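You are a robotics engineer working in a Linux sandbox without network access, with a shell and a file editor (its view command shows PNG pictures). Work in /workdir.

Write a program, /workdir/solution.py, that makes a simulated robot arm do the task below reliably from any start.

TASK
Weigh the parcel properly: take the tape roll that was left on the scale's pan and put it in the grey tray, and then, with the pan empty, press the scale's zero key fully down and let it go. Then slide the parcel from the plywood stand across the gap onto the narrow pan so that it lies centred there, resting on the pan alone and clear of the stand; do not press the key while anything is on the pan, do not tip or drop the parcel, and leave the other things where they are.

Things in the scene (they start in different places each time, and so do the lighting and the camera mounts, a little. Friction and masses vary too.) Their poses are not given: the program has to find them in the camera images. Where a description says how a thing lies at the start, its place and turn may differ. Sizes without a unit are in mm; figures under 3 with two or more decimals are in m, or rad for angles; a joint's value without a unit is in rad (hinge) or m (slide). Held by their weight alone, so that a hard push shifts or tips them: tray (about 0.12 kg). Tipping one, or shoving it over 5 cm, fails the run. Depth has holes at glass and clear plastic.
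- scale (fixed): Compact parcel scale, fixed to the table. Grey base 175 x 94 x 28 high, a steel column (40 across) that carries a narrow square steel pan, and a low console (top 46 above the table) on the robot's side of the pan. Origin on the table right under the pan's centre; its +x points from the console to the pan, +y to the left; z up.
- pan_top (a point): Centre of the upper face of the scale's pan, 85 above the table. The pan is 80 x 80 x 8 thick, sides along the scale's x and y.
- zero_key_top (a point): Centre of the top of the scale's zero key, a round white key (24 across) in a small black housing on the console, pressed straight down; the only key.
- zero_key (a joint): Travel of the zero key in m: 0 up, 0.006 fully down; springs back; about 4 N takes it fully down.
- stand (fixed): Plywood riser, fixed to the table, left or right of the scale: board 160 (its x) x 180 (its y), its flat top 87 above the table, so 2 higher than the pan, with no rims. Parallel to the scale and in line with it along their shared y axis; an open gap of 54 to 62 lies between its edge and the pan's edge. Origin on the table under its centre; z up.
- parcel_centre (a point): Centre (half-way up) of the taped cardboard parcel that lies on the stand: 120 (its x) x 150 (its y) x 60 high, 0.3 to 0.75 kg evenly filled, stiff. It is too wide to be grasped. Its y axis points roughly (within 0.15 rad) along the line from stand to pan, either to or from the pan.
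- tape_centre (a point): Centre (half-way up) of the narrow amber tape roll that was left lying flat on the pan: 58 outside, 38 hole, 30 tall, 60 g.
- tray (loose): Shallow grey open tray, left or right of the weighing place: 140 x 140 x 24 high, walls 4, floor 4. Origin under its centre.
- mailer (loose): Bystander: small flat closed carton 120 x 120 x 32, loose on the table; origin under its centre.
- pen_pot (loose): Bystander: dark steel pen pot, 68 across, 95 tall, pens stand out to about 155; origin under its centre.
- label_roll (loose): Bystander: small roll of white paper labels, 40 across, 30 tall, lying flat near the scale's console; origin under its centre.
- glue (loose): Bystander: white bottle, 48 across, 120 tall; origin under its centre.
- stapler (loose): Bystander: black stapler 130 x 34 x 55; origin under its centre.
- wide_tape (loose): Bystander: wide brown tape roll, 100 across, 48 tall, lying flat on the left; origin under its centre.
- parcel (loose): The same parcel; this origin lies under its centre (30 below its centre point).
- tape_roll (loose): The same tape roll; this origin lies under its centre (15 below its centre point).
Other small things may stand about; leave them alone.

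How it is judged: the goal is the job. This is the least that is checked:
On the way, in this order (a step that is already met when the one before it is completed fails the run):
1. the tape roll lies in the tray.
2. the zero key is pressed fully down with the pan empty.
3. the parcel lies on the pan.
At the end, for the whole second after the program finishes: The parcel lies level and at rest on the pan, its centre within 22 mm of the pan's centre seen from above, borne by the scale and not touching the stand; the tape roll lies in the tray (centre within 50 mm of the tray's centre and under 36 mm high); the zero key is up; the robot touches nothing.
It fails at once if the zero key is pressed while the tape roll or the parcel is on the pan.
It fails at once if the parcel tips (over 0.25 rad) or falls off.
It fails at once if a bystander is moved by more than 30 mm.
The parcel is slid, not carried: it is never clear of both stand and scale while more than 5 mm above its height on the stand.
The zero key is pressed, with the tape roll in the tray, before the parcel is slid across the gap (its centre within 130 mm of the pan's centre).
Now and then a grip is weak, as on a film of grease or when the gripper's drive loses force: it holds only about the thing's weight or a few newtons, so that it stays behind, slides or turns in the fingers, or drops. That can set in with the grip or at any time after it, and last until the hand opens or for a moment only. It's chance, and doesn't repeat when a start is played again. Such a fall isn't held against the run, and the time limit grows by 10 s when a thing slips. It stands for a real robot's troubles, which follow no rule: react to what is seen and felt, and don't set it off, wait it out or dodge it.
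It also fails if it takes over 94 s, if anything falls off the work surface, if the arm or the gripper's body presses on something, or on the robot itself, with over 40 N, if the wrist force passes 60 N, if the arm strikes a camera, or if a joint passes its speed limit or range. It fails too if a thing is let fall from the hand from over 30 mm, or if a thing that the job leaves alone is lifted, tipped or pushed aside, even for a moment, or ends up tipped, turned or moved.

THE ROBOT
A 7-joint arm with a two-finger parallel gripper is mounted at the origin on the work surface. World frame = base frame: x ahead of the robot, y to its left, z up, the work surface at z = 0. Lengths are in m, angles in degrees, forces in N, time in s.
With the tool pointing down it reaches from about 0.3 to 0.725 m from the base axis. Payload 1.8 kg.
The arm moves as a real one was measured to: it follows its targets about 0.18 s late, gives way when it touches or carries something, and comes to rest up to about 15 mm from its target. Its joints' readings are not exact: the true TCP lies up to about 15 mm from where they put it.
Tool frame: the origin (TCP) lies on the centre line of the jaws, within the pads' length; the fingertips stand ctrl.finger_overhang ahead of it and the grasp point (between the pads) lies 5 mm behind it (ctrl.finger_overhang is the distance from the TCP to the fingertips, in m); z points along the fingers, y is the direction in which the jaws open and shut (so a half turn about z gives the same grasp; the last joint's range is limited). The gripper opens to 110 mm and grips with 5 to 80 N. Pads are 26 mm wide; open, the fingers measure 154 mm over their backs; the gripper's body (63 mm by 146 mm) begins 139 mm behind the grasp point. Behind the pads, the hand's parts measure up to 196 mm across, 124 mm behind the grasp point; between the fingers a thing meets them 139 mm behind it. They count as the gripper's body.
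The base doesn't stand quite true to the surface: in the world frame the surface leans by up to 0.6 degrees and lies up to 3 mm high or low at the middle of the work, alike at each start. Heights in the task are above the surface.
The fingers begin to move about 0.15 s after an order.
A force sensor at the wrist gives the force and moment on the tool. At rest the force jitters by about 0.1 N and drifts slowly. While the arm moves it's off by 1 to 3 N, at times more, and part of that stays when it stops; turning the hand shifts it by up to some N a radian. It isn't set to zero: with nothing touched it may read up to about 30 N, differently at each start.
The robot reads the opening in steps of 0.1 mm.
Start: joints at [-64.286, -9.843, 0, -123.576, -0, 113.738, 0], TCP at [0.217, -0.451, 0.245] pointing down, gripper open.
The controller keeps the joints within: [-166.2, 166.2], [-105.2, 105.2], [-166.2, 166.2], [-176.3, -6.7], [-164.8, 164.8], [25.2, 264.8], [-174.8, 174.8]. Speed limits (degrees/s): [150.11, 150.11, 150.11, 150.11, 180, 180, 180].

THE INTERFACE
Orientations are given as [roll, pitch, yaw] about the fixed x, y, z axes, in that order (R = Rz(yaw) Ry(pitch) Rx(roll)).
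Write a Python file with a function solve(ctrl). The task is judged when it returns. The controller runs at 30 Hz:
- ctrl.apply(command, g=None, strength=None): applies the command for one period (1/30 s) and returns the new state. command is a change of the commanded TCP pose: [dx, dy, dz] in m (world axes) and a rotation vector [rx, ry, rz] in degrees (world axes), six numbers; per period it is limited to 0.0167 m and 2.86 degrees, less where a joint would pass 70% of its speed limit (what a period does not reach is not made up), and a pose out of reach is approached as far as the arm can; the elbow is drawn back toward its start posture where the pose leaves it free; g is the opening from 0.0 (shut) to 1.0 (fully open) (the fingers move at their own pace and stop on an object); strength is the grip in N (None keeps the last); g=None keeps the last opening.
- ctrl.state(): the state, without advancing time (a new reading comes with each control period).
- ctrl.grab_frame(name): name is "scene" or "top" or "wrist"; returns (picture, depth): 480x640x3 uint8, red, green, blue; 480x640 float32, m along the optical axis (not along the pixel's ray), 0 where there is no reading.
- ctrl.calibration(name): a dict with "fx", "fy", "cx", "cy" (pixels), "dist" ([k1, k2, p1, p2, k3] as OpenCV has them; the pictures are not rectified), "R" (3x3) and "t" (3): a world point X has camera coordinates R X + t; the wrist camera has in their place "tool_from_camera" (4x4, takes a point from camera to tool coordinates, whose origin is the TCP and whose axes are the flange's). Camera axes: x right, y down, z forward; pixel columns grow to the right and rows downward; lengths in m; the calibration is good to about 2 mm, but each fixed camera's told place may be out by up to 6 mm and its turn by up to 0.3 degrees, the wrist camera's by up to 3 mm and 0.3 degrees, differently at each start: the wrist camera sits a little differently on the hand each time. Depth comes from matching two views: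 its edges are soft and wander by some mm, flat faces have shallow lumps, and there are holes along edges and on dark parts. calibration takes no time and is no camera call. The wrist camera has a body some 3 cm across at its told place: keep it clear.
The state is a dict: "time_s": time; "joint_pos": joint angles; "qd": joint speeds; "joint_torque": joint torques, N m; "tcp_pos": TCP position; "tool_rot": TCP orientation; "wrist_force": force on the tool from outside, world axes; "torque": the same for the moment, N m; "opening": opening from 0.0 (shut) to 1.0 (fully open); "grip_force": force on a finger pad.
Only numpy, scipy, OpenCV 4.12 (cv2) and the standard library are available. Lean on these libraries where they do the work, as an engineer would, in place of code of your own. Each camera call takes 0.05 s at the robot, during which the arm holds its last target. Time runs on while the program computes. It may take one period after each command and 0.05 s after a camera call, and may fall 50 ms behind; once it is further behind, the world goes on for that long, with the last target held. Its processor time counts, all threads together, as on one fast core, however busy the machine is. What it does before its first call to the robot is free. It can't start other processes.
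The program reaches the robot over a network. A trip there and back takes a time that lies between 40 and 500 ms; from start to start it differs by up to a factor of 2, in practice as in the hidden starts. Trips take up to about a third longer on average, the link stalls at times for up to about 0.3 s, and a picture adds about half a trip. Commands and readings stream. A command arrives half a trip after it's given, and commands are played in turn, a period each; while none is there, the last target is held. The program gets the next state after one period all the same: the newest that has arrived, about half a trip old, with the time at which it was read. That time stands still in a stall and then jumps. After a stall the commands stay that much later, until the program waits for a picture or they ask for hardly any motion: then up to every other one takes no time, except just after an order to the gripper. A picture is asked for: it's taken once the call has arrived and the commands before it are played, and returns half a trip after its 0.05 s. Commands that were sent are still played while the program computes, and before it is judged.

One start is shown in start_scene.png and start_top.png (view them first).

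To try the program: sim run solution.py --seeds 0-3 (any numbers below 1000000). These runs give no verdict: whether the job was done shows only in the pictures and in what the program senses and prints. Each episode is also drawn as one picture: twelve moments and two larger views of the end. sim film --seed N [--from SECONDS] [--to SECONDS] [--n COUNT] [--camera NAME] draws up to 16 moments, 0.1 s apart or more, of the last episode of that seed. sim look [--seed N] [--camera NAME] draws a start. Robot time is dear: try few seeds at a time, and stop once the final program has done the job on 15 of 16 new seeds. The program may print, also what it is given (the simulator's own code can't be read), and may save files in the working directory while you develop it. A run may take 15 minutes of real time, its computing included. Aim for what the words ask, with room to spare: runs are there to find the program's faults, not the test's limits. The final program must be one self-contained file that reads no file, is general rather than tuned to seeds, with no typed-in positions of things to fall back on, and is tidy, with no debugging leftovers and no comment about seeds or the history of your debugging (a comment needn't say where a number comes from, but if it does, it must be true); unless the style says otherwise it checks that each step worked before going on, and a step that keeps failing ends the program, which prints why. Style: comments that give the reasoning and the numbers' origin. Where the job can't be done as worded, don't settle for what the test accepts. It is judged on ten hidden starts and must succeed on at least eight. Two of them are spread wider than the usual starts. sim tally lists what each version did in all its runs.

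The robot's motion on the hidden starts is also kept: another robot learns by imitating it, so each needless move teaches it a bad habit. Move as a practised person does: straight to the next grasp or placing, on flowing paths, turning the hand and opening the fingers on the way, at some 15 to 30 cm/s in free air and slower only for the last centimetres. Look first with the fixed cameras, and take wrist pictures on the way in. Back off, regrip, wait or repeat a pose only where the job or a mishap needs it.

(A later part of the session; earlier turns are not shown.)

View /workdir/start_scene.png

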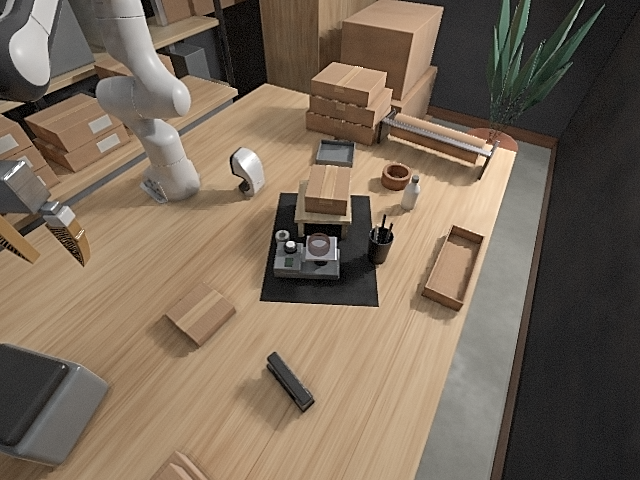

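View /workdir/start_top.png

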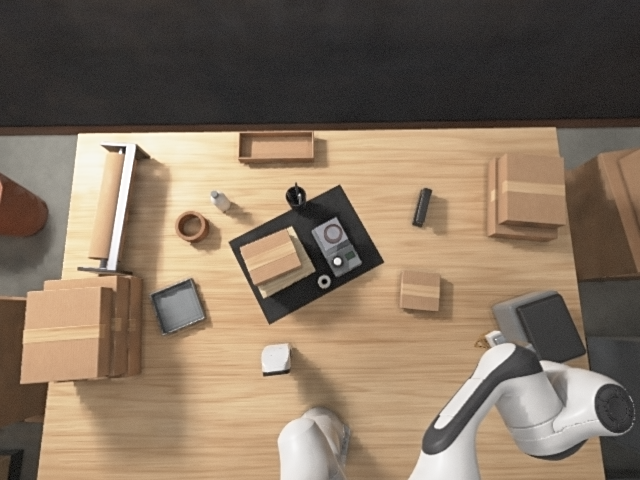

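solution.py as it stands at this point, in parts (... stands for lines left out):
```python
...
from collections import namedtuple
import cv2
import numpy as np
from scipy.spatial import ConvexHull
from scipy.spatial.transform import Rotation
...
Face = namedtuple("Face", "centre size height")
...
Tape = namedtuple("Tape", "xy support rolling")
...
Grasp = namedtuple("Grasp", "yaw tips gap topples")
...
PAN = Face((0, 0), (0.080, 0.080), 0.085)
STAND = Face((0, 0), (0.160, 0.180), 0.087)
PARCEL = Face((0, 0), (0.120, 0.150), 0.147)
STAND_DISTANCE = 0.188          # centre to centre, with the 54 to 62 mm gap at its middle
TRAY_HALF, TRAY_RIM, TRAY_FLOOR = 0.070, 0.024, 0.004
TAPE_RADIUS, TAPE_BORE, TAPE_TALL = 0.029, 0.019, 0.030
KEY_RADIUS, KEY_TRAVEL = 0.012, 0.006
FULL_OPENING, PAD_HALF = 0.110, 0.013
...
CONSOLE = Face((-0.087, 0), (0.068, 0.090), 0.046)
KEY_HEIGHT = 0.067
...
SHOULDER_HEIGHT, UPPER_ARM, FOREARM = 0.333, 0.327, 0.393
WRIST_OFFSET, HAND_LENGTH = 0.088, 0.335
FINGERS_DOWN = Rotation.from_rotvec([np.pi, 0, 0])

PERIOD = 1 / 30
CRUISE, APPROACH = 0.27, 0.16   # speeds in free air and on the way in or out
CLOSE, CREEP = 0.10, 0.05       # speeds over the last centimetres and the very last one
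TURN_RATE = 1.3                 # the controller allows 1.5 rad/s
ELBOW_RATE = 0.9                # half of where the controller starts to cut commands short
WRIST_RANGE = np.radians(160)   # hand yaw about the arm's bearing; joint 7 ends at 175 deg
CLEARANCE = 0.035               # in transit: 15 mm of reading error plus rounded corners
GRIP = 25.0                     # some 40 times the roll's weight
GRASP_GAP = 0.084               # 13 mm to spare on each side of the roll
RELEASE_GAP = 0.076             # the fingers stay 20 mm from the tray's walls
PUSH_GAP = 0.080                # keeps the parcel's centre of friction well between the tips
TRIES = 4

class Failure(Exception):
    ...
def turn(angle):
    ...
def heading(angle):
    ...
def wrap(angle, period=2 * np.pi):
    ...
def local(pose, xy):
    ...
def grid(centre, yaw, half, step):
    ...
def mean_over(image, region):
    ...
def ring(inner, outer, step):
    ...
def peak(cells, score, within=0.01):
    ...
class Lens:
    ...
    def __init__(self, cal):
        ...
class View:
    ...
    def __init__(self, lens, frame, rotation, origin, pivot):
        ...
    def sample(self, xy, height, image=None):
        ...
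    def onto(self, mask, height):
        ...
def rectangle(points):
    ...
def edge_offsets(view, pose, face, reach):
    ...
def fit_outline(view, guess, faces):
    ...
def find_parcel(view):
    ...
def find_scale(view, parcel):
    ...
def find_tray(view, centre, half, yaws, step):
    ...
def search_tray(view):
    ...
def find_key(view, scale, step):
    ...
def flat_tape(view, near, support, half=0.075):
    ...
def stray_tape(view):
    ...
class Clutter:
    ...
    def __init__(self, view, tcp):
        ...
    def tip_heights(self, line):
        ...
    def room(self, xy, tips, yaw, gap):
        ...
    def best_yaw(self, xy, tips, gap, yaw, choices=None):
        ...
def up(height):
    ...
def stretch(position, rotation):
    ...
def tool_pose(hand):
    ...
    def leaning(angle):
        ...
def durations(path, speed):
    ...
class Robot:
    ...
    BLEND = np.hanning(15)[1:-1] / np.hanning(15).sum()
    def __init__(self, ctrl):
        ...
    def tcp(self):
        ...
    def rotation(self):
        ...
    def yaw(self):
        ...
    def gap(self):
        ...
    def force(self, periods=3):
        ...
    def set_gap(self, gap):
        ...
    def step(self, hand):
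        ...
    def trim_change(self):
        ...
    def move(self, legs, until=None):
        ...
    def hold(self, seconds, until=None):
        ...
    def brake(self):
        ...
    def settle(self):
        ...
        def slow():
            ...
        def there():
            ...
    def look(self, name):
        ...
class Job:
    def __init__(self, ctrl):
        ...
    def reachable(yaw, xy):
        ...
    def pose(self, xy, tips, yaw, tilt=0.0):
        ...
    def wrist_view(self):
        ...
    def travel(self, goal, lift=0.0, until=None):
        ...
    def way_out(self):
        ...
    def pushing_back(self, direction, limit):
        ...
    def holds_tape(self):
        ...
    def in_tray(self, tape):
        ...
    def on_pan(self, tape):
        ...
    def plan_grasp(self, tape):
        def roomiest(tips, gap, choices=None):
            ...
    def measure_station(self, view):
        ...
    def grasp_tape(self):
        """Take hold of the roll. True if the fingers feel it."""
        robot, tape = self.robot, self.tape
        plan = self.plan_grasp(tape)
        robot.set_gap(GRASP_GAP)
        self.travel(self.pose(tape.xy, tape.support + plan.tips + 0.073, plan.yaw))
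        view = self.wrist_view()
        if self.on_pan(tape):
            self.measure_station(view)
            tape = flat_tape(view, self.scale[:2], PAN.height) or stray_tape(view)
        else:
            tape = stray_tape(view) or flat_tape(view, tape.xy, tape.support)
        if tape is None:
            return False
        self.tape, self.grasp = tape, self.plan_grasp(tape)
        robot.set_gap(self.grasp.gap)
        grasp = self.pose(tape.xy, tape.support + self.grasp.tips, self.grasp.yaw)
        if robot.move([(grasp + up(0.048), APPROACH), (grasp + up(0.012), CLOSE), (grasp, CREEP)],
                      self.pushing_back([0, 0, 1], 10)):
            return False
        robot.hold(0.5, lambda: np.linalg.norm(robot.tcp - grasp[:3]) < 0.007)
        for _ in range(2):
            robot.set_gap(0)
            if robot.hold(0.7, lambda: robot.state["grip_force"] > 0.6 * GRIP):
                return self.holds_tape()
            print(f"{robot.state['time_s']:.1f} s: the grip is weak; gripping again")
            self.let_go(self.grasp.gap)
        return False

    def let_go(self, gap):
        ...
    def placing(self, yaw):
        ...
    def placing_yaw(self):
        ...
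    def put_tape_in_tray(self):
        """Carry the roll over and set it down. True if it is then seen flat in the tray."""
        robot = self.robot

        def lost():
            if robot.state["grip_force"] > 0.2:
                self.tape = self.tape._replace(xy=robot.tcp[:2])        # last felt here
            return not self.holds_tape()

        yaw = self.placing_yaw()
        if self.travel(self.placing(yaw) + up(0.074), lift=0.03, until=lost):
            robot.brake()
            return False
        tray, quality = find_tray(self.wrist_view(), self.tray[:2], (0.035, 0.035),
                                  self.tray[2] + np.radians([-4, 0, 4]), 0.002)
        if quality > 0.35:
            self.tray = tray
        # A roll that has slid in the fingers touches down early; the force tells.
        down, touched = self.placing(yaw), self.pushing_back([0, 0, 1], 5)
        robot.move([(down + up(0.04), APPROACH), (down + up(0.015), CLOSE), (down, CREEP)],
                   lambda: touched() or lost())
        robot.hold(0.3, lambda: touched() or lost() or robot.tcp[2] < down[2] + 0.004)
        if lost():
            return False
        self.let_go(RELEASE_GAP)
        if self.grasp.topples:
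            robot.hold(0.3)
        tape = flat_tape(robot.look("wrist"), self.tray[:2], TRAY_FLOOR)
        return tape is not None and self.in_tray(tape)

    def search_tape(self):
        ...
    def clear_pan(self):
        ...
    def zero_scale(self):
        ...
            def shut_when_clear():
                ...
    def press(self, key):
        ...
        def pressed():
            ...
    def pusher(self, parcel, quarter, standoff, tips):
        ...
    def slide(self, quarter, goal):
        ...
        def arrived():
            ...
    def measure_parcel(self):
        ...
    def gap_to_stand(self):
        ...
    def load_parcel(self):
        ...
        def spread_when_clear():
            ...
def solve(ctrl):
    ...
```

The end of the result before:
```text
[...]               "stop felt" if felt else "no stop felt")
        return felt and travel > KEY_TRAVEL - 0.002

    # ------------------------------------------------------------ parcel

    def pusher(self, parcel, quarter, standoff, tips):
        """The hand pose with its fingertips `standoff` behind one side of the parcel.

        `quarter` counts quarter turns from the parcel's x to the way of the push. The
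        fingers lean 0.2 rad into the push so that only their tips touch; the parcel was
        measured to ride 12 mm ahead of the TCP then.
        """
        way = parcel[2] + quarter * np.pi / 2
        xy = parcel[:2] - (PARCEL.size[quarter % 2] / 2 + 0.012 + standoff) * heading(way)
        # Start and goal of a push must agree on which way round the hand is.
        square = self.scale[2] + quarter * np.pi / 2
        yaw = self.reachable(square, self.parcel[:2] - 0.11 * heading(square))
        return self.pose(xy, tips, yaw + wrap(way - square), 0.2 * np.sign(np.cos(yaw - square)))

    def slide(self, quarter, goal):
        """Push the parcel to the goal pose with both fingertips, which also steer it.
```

```bash
cd /workdir; cat ed.py - > e1.py <<'E'
rep('''        # A roll that has slid in the fingers touches down early; the force tells.
        down, touched = self.placing(yaw), self.pushing_back([0, 0, 1], 5)
''','''        down, borne = self.placing(yaw), self.pushing_back([0, 0, 1], 5)

        def touched():
            # A roll that has slid in the fingers touches down early, by its height at most.
            return borne() and robot.tcp[2] < down[2] + TAPE_TALL

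''')
rep("the grip is weak; gripping again","no firm grip")
rep("WRIST_RANGE = np.radians(160)   # hand yaw about the arm's bearing; joint 7 ends at 175 deg","WRIST_RANGE = np.radians(150)   # hand yaw about the arm's bearing: joint 7 ends at 175 deg\n                                # and turns up to 20 deg further than this angle")
rep("CLEARANCE = 0.035               # in transit: 15 mm of reading error plus rounded corners","CLEARANCE = 0.035               # in transit: 15 mm of reading error plus rounded corners")
open('solution.py','w').write(s)
E
python3 e1.py
cat solution.py rec_tail.py - > t1.py <<'E'
_pg=Job.plan_grasp
Job.plan_grasp=lambda s,t:_pg(s,t)._replace(topples=True)
_sl=Job.slide; _n=[]
def _s(s,q,goal):
    if not _n: goal=goal+np.r_[-.018*heading(goal[2]),0]
    _n.append(1); _sl(s,q,goal)
Job.slide=_s
E
cat solution.py rec_tail.py - > t2.py <<'E'
_lp=Job.load_parcel
def _l(s):
    global WRIST_RANGE
    WRIST_RANGE=np.radians(100); _lp(s)
Job.load_parcel=_l
E
rm data/r*; sim run t1.py --seeds 26,133; sim run t2.py --seeds 112,113; python3 an4.py data/r*.pkl
```

```text
seed 26: ran (30.63 s, 0.11 s of it while the program computed)
  peaks (forces smoothed over 0.04 s; joint_speed as a share of its limit): {'wrist_N': 14.54, 'joint_speed': 0.6}
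  printed:
    16.2 s: key gave 8 mm, stop felt
    23.9 s: parcel off the pan's centre by [16.3 -5.8] mm
    29.3 s: parcel off the pan's centre by [ 4.9 -3.7] mm
    Done: roll in the tray, scale zeroed, parcel on the pan.
    data/r05738.pkl trip 0.05553333333333333
seed 133: ran (26.82 s, 0.07 s of it while the program computed)
  peaks (forces smoothed over 0.04 s; joint_speed as a share of its limit): {'wrist_N': 13.04, 'joint_speed': 0.44}
  printed:
    12.6 s: key gave 7 mm, stop felt
    20.2 s: parcel off the pan's centre by [17.7 -2.8] mm
    25.5 s: parcel off the pan's centre by [ 0.4 -0.7] mm
    Done: roll in the tray, scale zeroed, parcel on the pan.
    data/r86864.pkl trip 0.04
seed 26 drawn, picture: /workdir/pics/film_93_26.png
seed 133 drawn, picture: /workdir/pics/film_93_133.png
2 run
seed 112: ran (22.62 s, 0.15 s of it while the program computed)
  peaks (forces smoothed over 0.04 s; joint_speed as a share of its limit): {'wrist_N': 14.11, 'joint_speed': 0.37}
  printed:
    12.6 s: key gave 8 mm, stop felt
    21.3 s: parcel off the pan's centre by [ 1.7 -2.6] mm
    Done: roll in the tray, scale zeroed, parcel on the pan.
    data/r34082.pkl trip 0.05553333333333465
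seed 113: ran (23.38 s, 0.16 s of it while the program computed)
  peaks (forces smoothed over 0.04 s; joint_speed as a share of its limit): {'wrist_N': 12.6, 'joint_speed': 0.33}
  printed:
    13.7 s: key gave 7 mm, stop felt
    22.1 s: parcel off the pan's centre by [4.8 2.5] mm
    Done: roll in the tray, scale zeroed, parcel on the pan.
    data/r48544.pkl trip 0.044399999999999995
seed 112 drawn, picture: /workdir/pics/film_95_112.png
seed 113 drawn, picture: /workdir/pics/film_95_113.png
2 run
data/r05738.pkl min transit clearance 0 at 20.9 push lowest 9.8 highest 18.1 q4 -92 q7 138 trim [14.5 12.0 10.4] still 5.7
data/r34082.pkl min transit clearance 28 at 5.2 push lowest 7.2 highest 17.6 q4 -61 q7 133 trim [9.3 5.5 2.4] still 3.4
data/r48544.pkl min transit clearance 24 at 5.5 push lowest 7.3 highest 16.4 q4 -105 q7 135 trim [8.6 6.6 3.7] still 3.2
data/r86864.pkl min transit clearance 0 at 17.7 push lowest 9.4 highest 16.9 q4 -88 q7 150 trim [6.1 9.5 4.0] still 4.2
```

```bash
cd /workdir; md5sum solution.py; sim run solution.py --seeds 1000-1015 | tee final.txt | grep -v drawn | sed 's/(forces smoothed.*limit)//'
python3 - <<'E'
import re,cv2,numpy as np
f=re.findall(r'seed (\d+) drawn, picture: (\S+)',open('/workdir/final.txt').read())
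ims=[]
for s,p in f:
    i=cv2.imread(p)[675:]; i=np.hstack([i[:330,100:480],i[90:420,690:1100]]); cv2.putText(i,s,(5,320),0,.8,(0,255,255),2); ims.append(cv2.resize(i,None,fx=.62,fy=.62,interpolation=cv2.INTER_AREA))
cv2.imwrite('/workdir/m.png',np.vstack([np.hstack(ims[k:k+4]) for k in range(0,16,4)]))
E
```

View /workdir/m.png

```text
3ac463fc7a5558a9b74e595544523a8c  solution.py
seed 1000: ran (20.7 s, 0.17 s of it while the program computed)
  peaks : {'wrist_N': 13.27, 'joint_speed': 0.21}
  printed:
    12.0 s: key gave 8 mm, stop felt
    19.4 s: parcel off the pan's centre by [ 7.7 -2.8] mm
    Done: roll in the tray, scale zeroed, parcel on the pan.
seed 1001: ran (23.87 s, 0.16 s of it while the program computed)
  peaks : {'wrist_N': 15.06, 'joint_speed': 0.35}
  printed:
    14.7 s: key gave 8 mm, stop felt
    22.5 s: parcel off the pan's centre by [ 5.3 -0.3] mm
    Done: roll in the tray, scale zeroed, parcel on the pan.
seed 1002: ran (21.62 s, 0.16 s of it while the program computed)
  peaks : {'wrist_N': 12.28, 'joint_speed': 0.37}
  printed:
    12.7 s: key gave 8 mm, stop felt
    20.3 s: parcel off the pan's centre by [ 1.2 -0.3] mm
    Done: roll in the tray, scale zeroed, parcel on the pan.
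seed 1003: ran (20.72 s, 0.17 s of it while the program computed)
  peaks : {'wrist_N': 13.75, 'joint_speed': 0.31}
  printed:
    11.7 s: key gave 7 mm, stop felt
    19.4 s: parcel off the pan's centre by [3.3 0.6] mm
    Done: roll in the tray, scale zeroed, parcel on the pan.
seed 1004: ran (26.32 s, 0.14 s of it while the program computed)
  peaks : {'wrist_N': 11.6, 'joint_speed': 0.31}
  printed:
    6.8 s: the roll was found again at [ 0.631 -0.02 ] lying flat
    17.8 s: key gave 8 mm, stop felt
    25.0 s: parcel off the pan's centre by [ 1.5 -3.9] mm
    Done: roll in the tray, scale zeroed, parcel on the pan.
seed 1005: ran (20.13 s, 0.16 s of it while the program computed)
  peaks : {'wrist_N': 13.09, 'joint_speed': 0.21}
  printed:
    11.7 s: key gave 7 mm, stop felt
    18.8 s: parcel off the pan's centre by [1.6 2.4] mm
    Done: roll in the tray, scale zeroed, parcel on the pan.
seed 1006: ran (20.44 s)
  peaks : {'wrist_N': 12.04, 'joint_speed': 0.33}
  printed:
    11.6 s: key gave 7 mm, stop felt
    19.1 s: parcel off the pan's centre by [ 3.6 -1.5] mm
    Done: roll in the tray, scale zeroed, parcel on the pan.
seed 1007: ran (22.13 s, 0.15 s of it while the program computed)
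  peaks : {'wrist_N': 12.4, 'joint_speed': 0.24}
  printed:
    13.4 s: key gave 9 mm, stop felt
    20.8 s: parcel off the pan's centre by [-0.5  0.1] mm
    Done: roll in the tray, scale zeroed, parcel on the pan.
seed 1008: ran (23.15 s, 0.13 s of it while the program computed)
  peaks : {'wrist_N': 12.06, 'joint_speed': 0.24}
  printed:
    14.7 s: key gave 8 mm, stop felt
    21.8 s: parcel off the pan's centre by [-0.2  0.5] mm
    Done: roll in the tray, scale zeroed, parcel on the pan.
seed 1009: ran (19.97 s, 0.13 s of it while the program computed)
  peaks : {'wrist_N': 14.49, 'joint_speed': 0.35}
  printed:
    11.3 s: key gave 8 mm, stop felt
    18.6 s: parcel off the pan's centre by [ 4.3 -2.6] mm
    Done: roll in the tray, scale zeroed, parcel on the pan.
seed 1010: ran (19.67 s, 0.12 s of it while the program computed)
  peaks : {'wrist_N': 13.93, 'joint_speed': 0.21}
  printed:
    11.2 s: key gave 8 mm, stop felt
    18.3 s: parcel off the pan's centre by [2.4 1.4] mm
    Done: roll in the tray, scale zeroed, parcel on the pan.
seed 1011: ran (21.72 s, 0.17 s of it while the program computed)
  peaks : {'wrist_N': 13.74, 'joint_speed': 0.23}
  printed:
    13.1 s: key gave 8 mm, stop felt
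    20.4 s: parcel off the pan's centre by [-1.2 -1.3] mm
    Done: roll in the tray, scale zeroed, parcel on the pan.
seed 1012: ran (21.21 s, 0.14 s of it while the program computed)
  peaks : {'wrist_N': 12.79, 'joint_speed': 0.32}
  printed:
    12.5 s: key gave 7 mm, stop felt
    19.9 s: parcel off the pan's centre by [-0.4 -1.7] mm
    Done: roll in the tray, scale zeroed, parcel on the pan.
seed 1013: ran (23.21 s, 0.19 s of it while the program computed)
  peaks : {'wrist_N': 13.25, 'joint_speed': 0.24}
  printed:
    14.5 s: key gave 8 mm, stop felt
    21.9 s: parcel off the pan's centre by [-0.6  2.8] mm
    Done: roll in the tray, scale zeroed, parcel on the pan.
seed 1014: ran (21.83 s, 0.07 s of it while the program computed)
  peaks : {'wrist_N': 13.65, 'joint_speed': 0.29}
  printed:
    13.1 s: key gave 8 mm, stop felt
    20.5 s: parcel off the pan's centre by [ 1.2 -0.7] mm
    Done: roll in the tray, scale zeroed, parcel on the pan.
seed 1015: ran (23.99 s, 0.05 s of it while the program computed)
  peaks : {'wrist_N': 12.92, 'joint_speed': 0.24}
  printed:
    15.2 s: key gave 8 mm, stop felt
    22.7 s: parcel off the pan's centre by [0.5 0.4] mm
    Done: roll in the tray, scale zeroed, parcel on the pan.
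16 run
```

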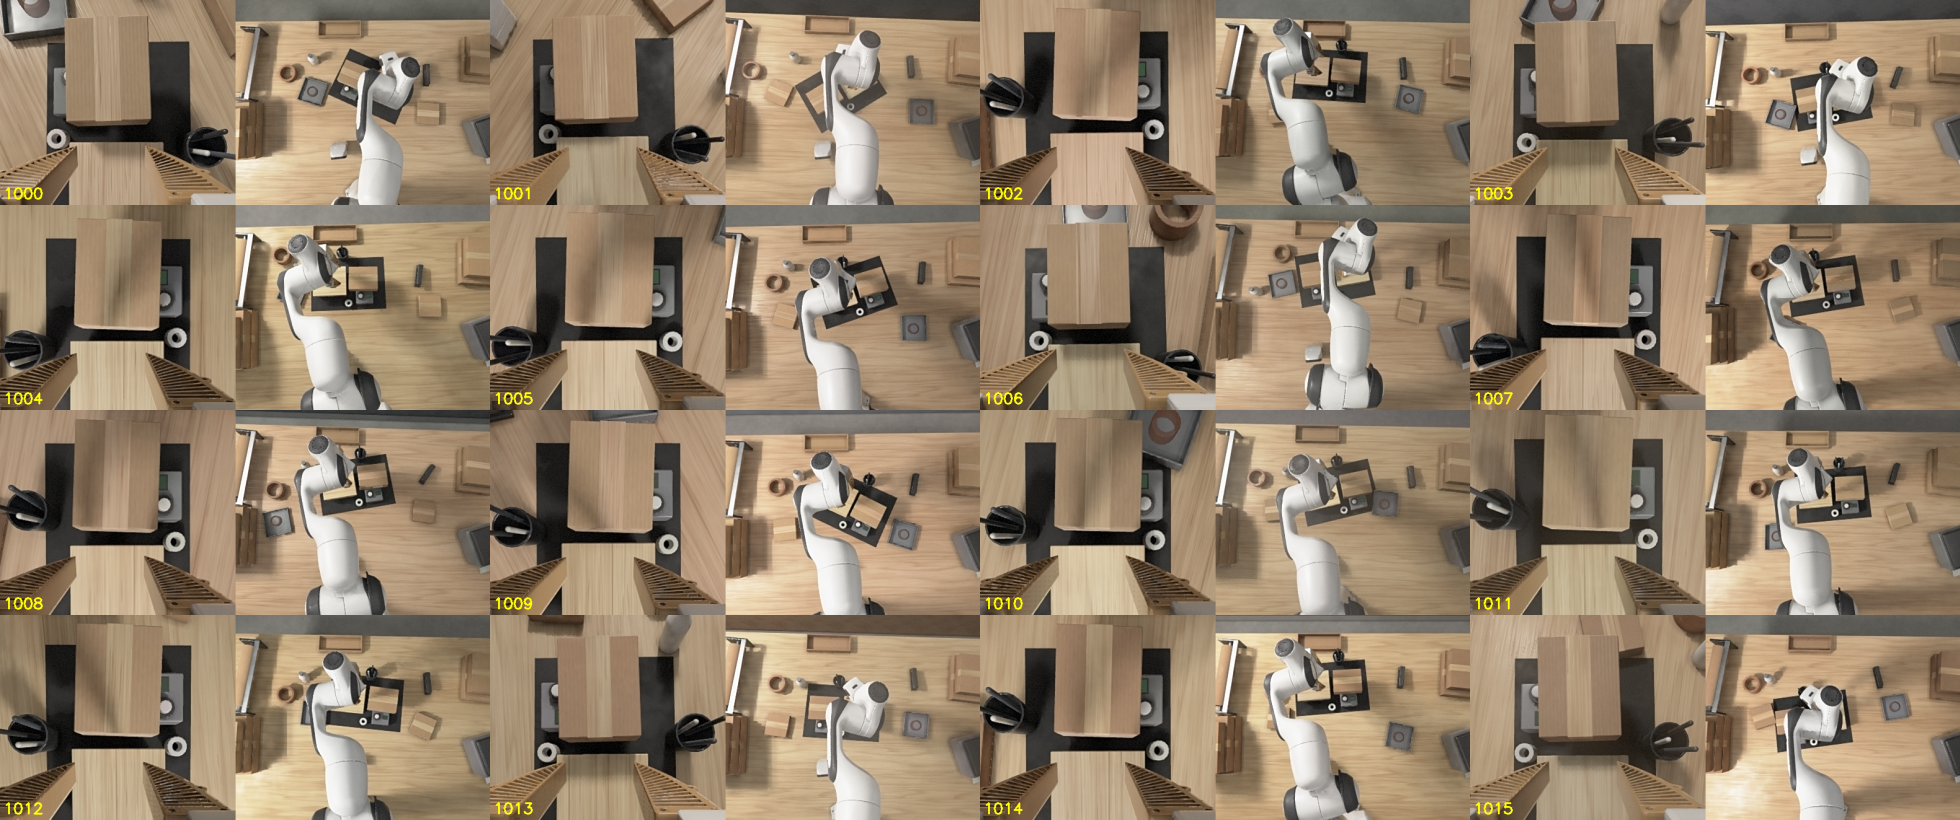

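```bash
cd /workdir; sim film --seed 1004 --from 3.8 --to 7 --n 8 --camera wrist; sim film --seed 1004 --from 20.5 --to 24.5 --n 8 --camera scene; ls -t pics | head -2; python3 -c "
import cv2,glob,os,numpy as np
f=sorted(glob.glob('pics/part*1004*'),key=os.path.getmtime); cv2.imwrite('m.png',np.vstack([cv2.imread(x) for x in f]))"; sim tally | tail -25; md5sum solution.py; grep -nE "seed|open\(|pickle" solution.py
```

View /workdir/m.png

```text
picture: /workdir/pics/part_2_1004.png
picture: /workdir/pics/part_3_1004.png
part_3_1004.png
part_2_1004.png
versions 1-3: 13 runs
version 4, dev.py: 6 runs, on seeds 2-7; peak wrist force 15 N, highest fall 3 mm, largest shift of a thing to be left alone 0 mm
version 5, dev.py: 6 runs, on seeds 8-13; peak wrist force 14 N, highest fall 1 mm, largest shift of a thing to be left alone 0 mm
version 6, drop.py: 6 runs, on seeds 20-25; peak wrist force 15 N, highest fall 72 mm, largest shift of a thing to be left alone 0 mm
version 7, cap.py: 40 runs, on seeds 100-139; peak wrist force 0 N, highest fall 0 mm, largest shift of a thing to be left alone 0 mm
version 8, drop.py: 6 runs, on seeds 25-30; peak wrist force 21 N, highest fall 82 mm, largest shift of a thing to be left alone 0 mm
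version 9, drop.py: 6 runs, on seeds 26,29,31-34; peak wrist force 37 N, highest fall 101 mm, largest shift of a thing to be left alone 13 mm
version 10, dev.py: 4 runs, on seeds 29,102,112,132; peak wrist force 14 N, highest fall 0 mm, largest shift of a thing to be left alone 0 mm
version 11, drop.py: 1 runs, on seeds 26; peak wrist force 13 N, highest fall 43 mm, largest shift of a thing to be left alone 0 mm
version 12, drop.py: 3 runs, on seeds 25-26,29; peak wrist force 15 N, highest fall 69 mm, largest shift of a thing to be left alone 0 mm
version 13, t1.py: 2 runs, on seeds 26,133; peak wrist force 14 N, highest fall 6 mm, largest shift of a thing to be left alone 0 mm
version 14, t2.py: 2 runs, on seeds 112-113; peak wrist force 14 N, highest fall 0 mm, largest shift of a thing to be left alone 0 mm
version 15, solution.py as it stands: 16 runs, on seeds 1000-1015; peak wrist force 15 N, highest fall 0 mm, largest shift of a thing to be left alone 0 mm
3ac463fc7a5558a9b74e595544523a8c  solution.py
```

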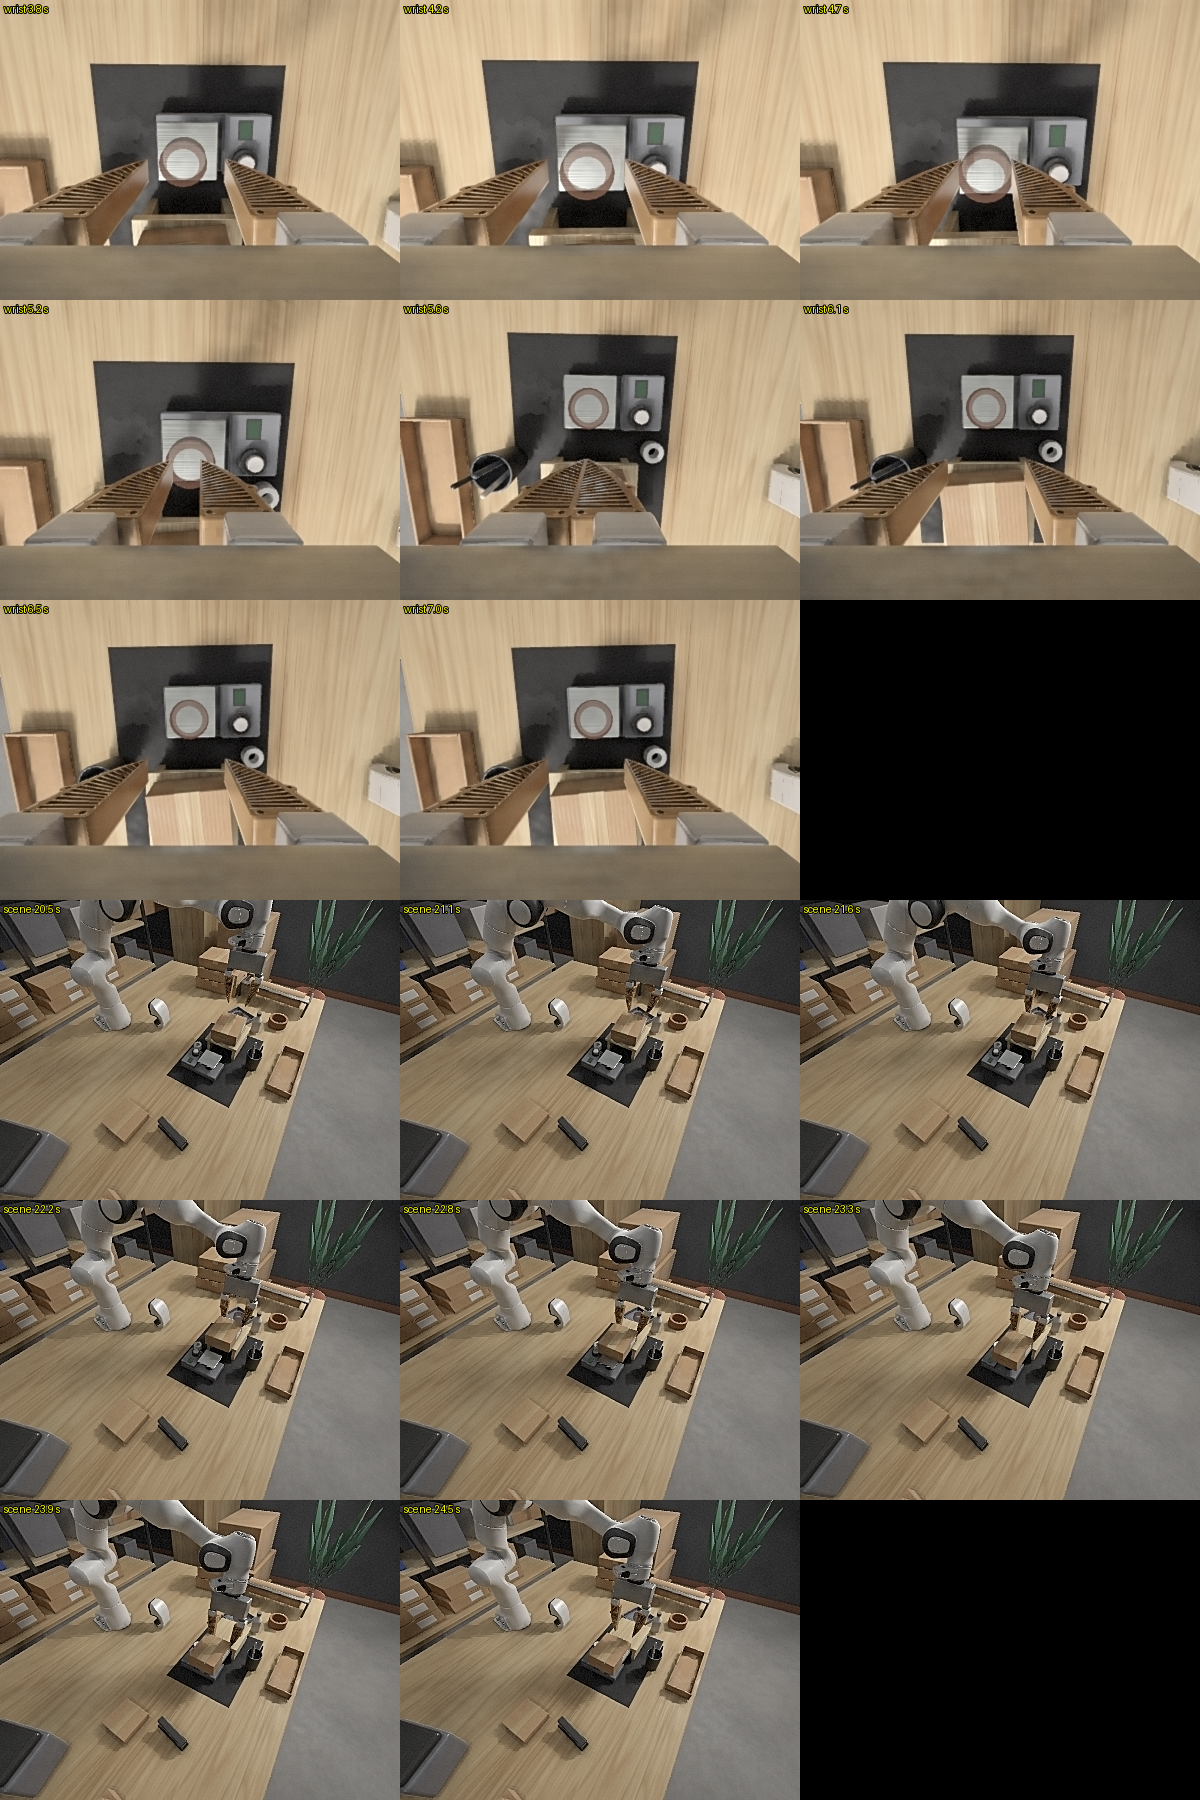

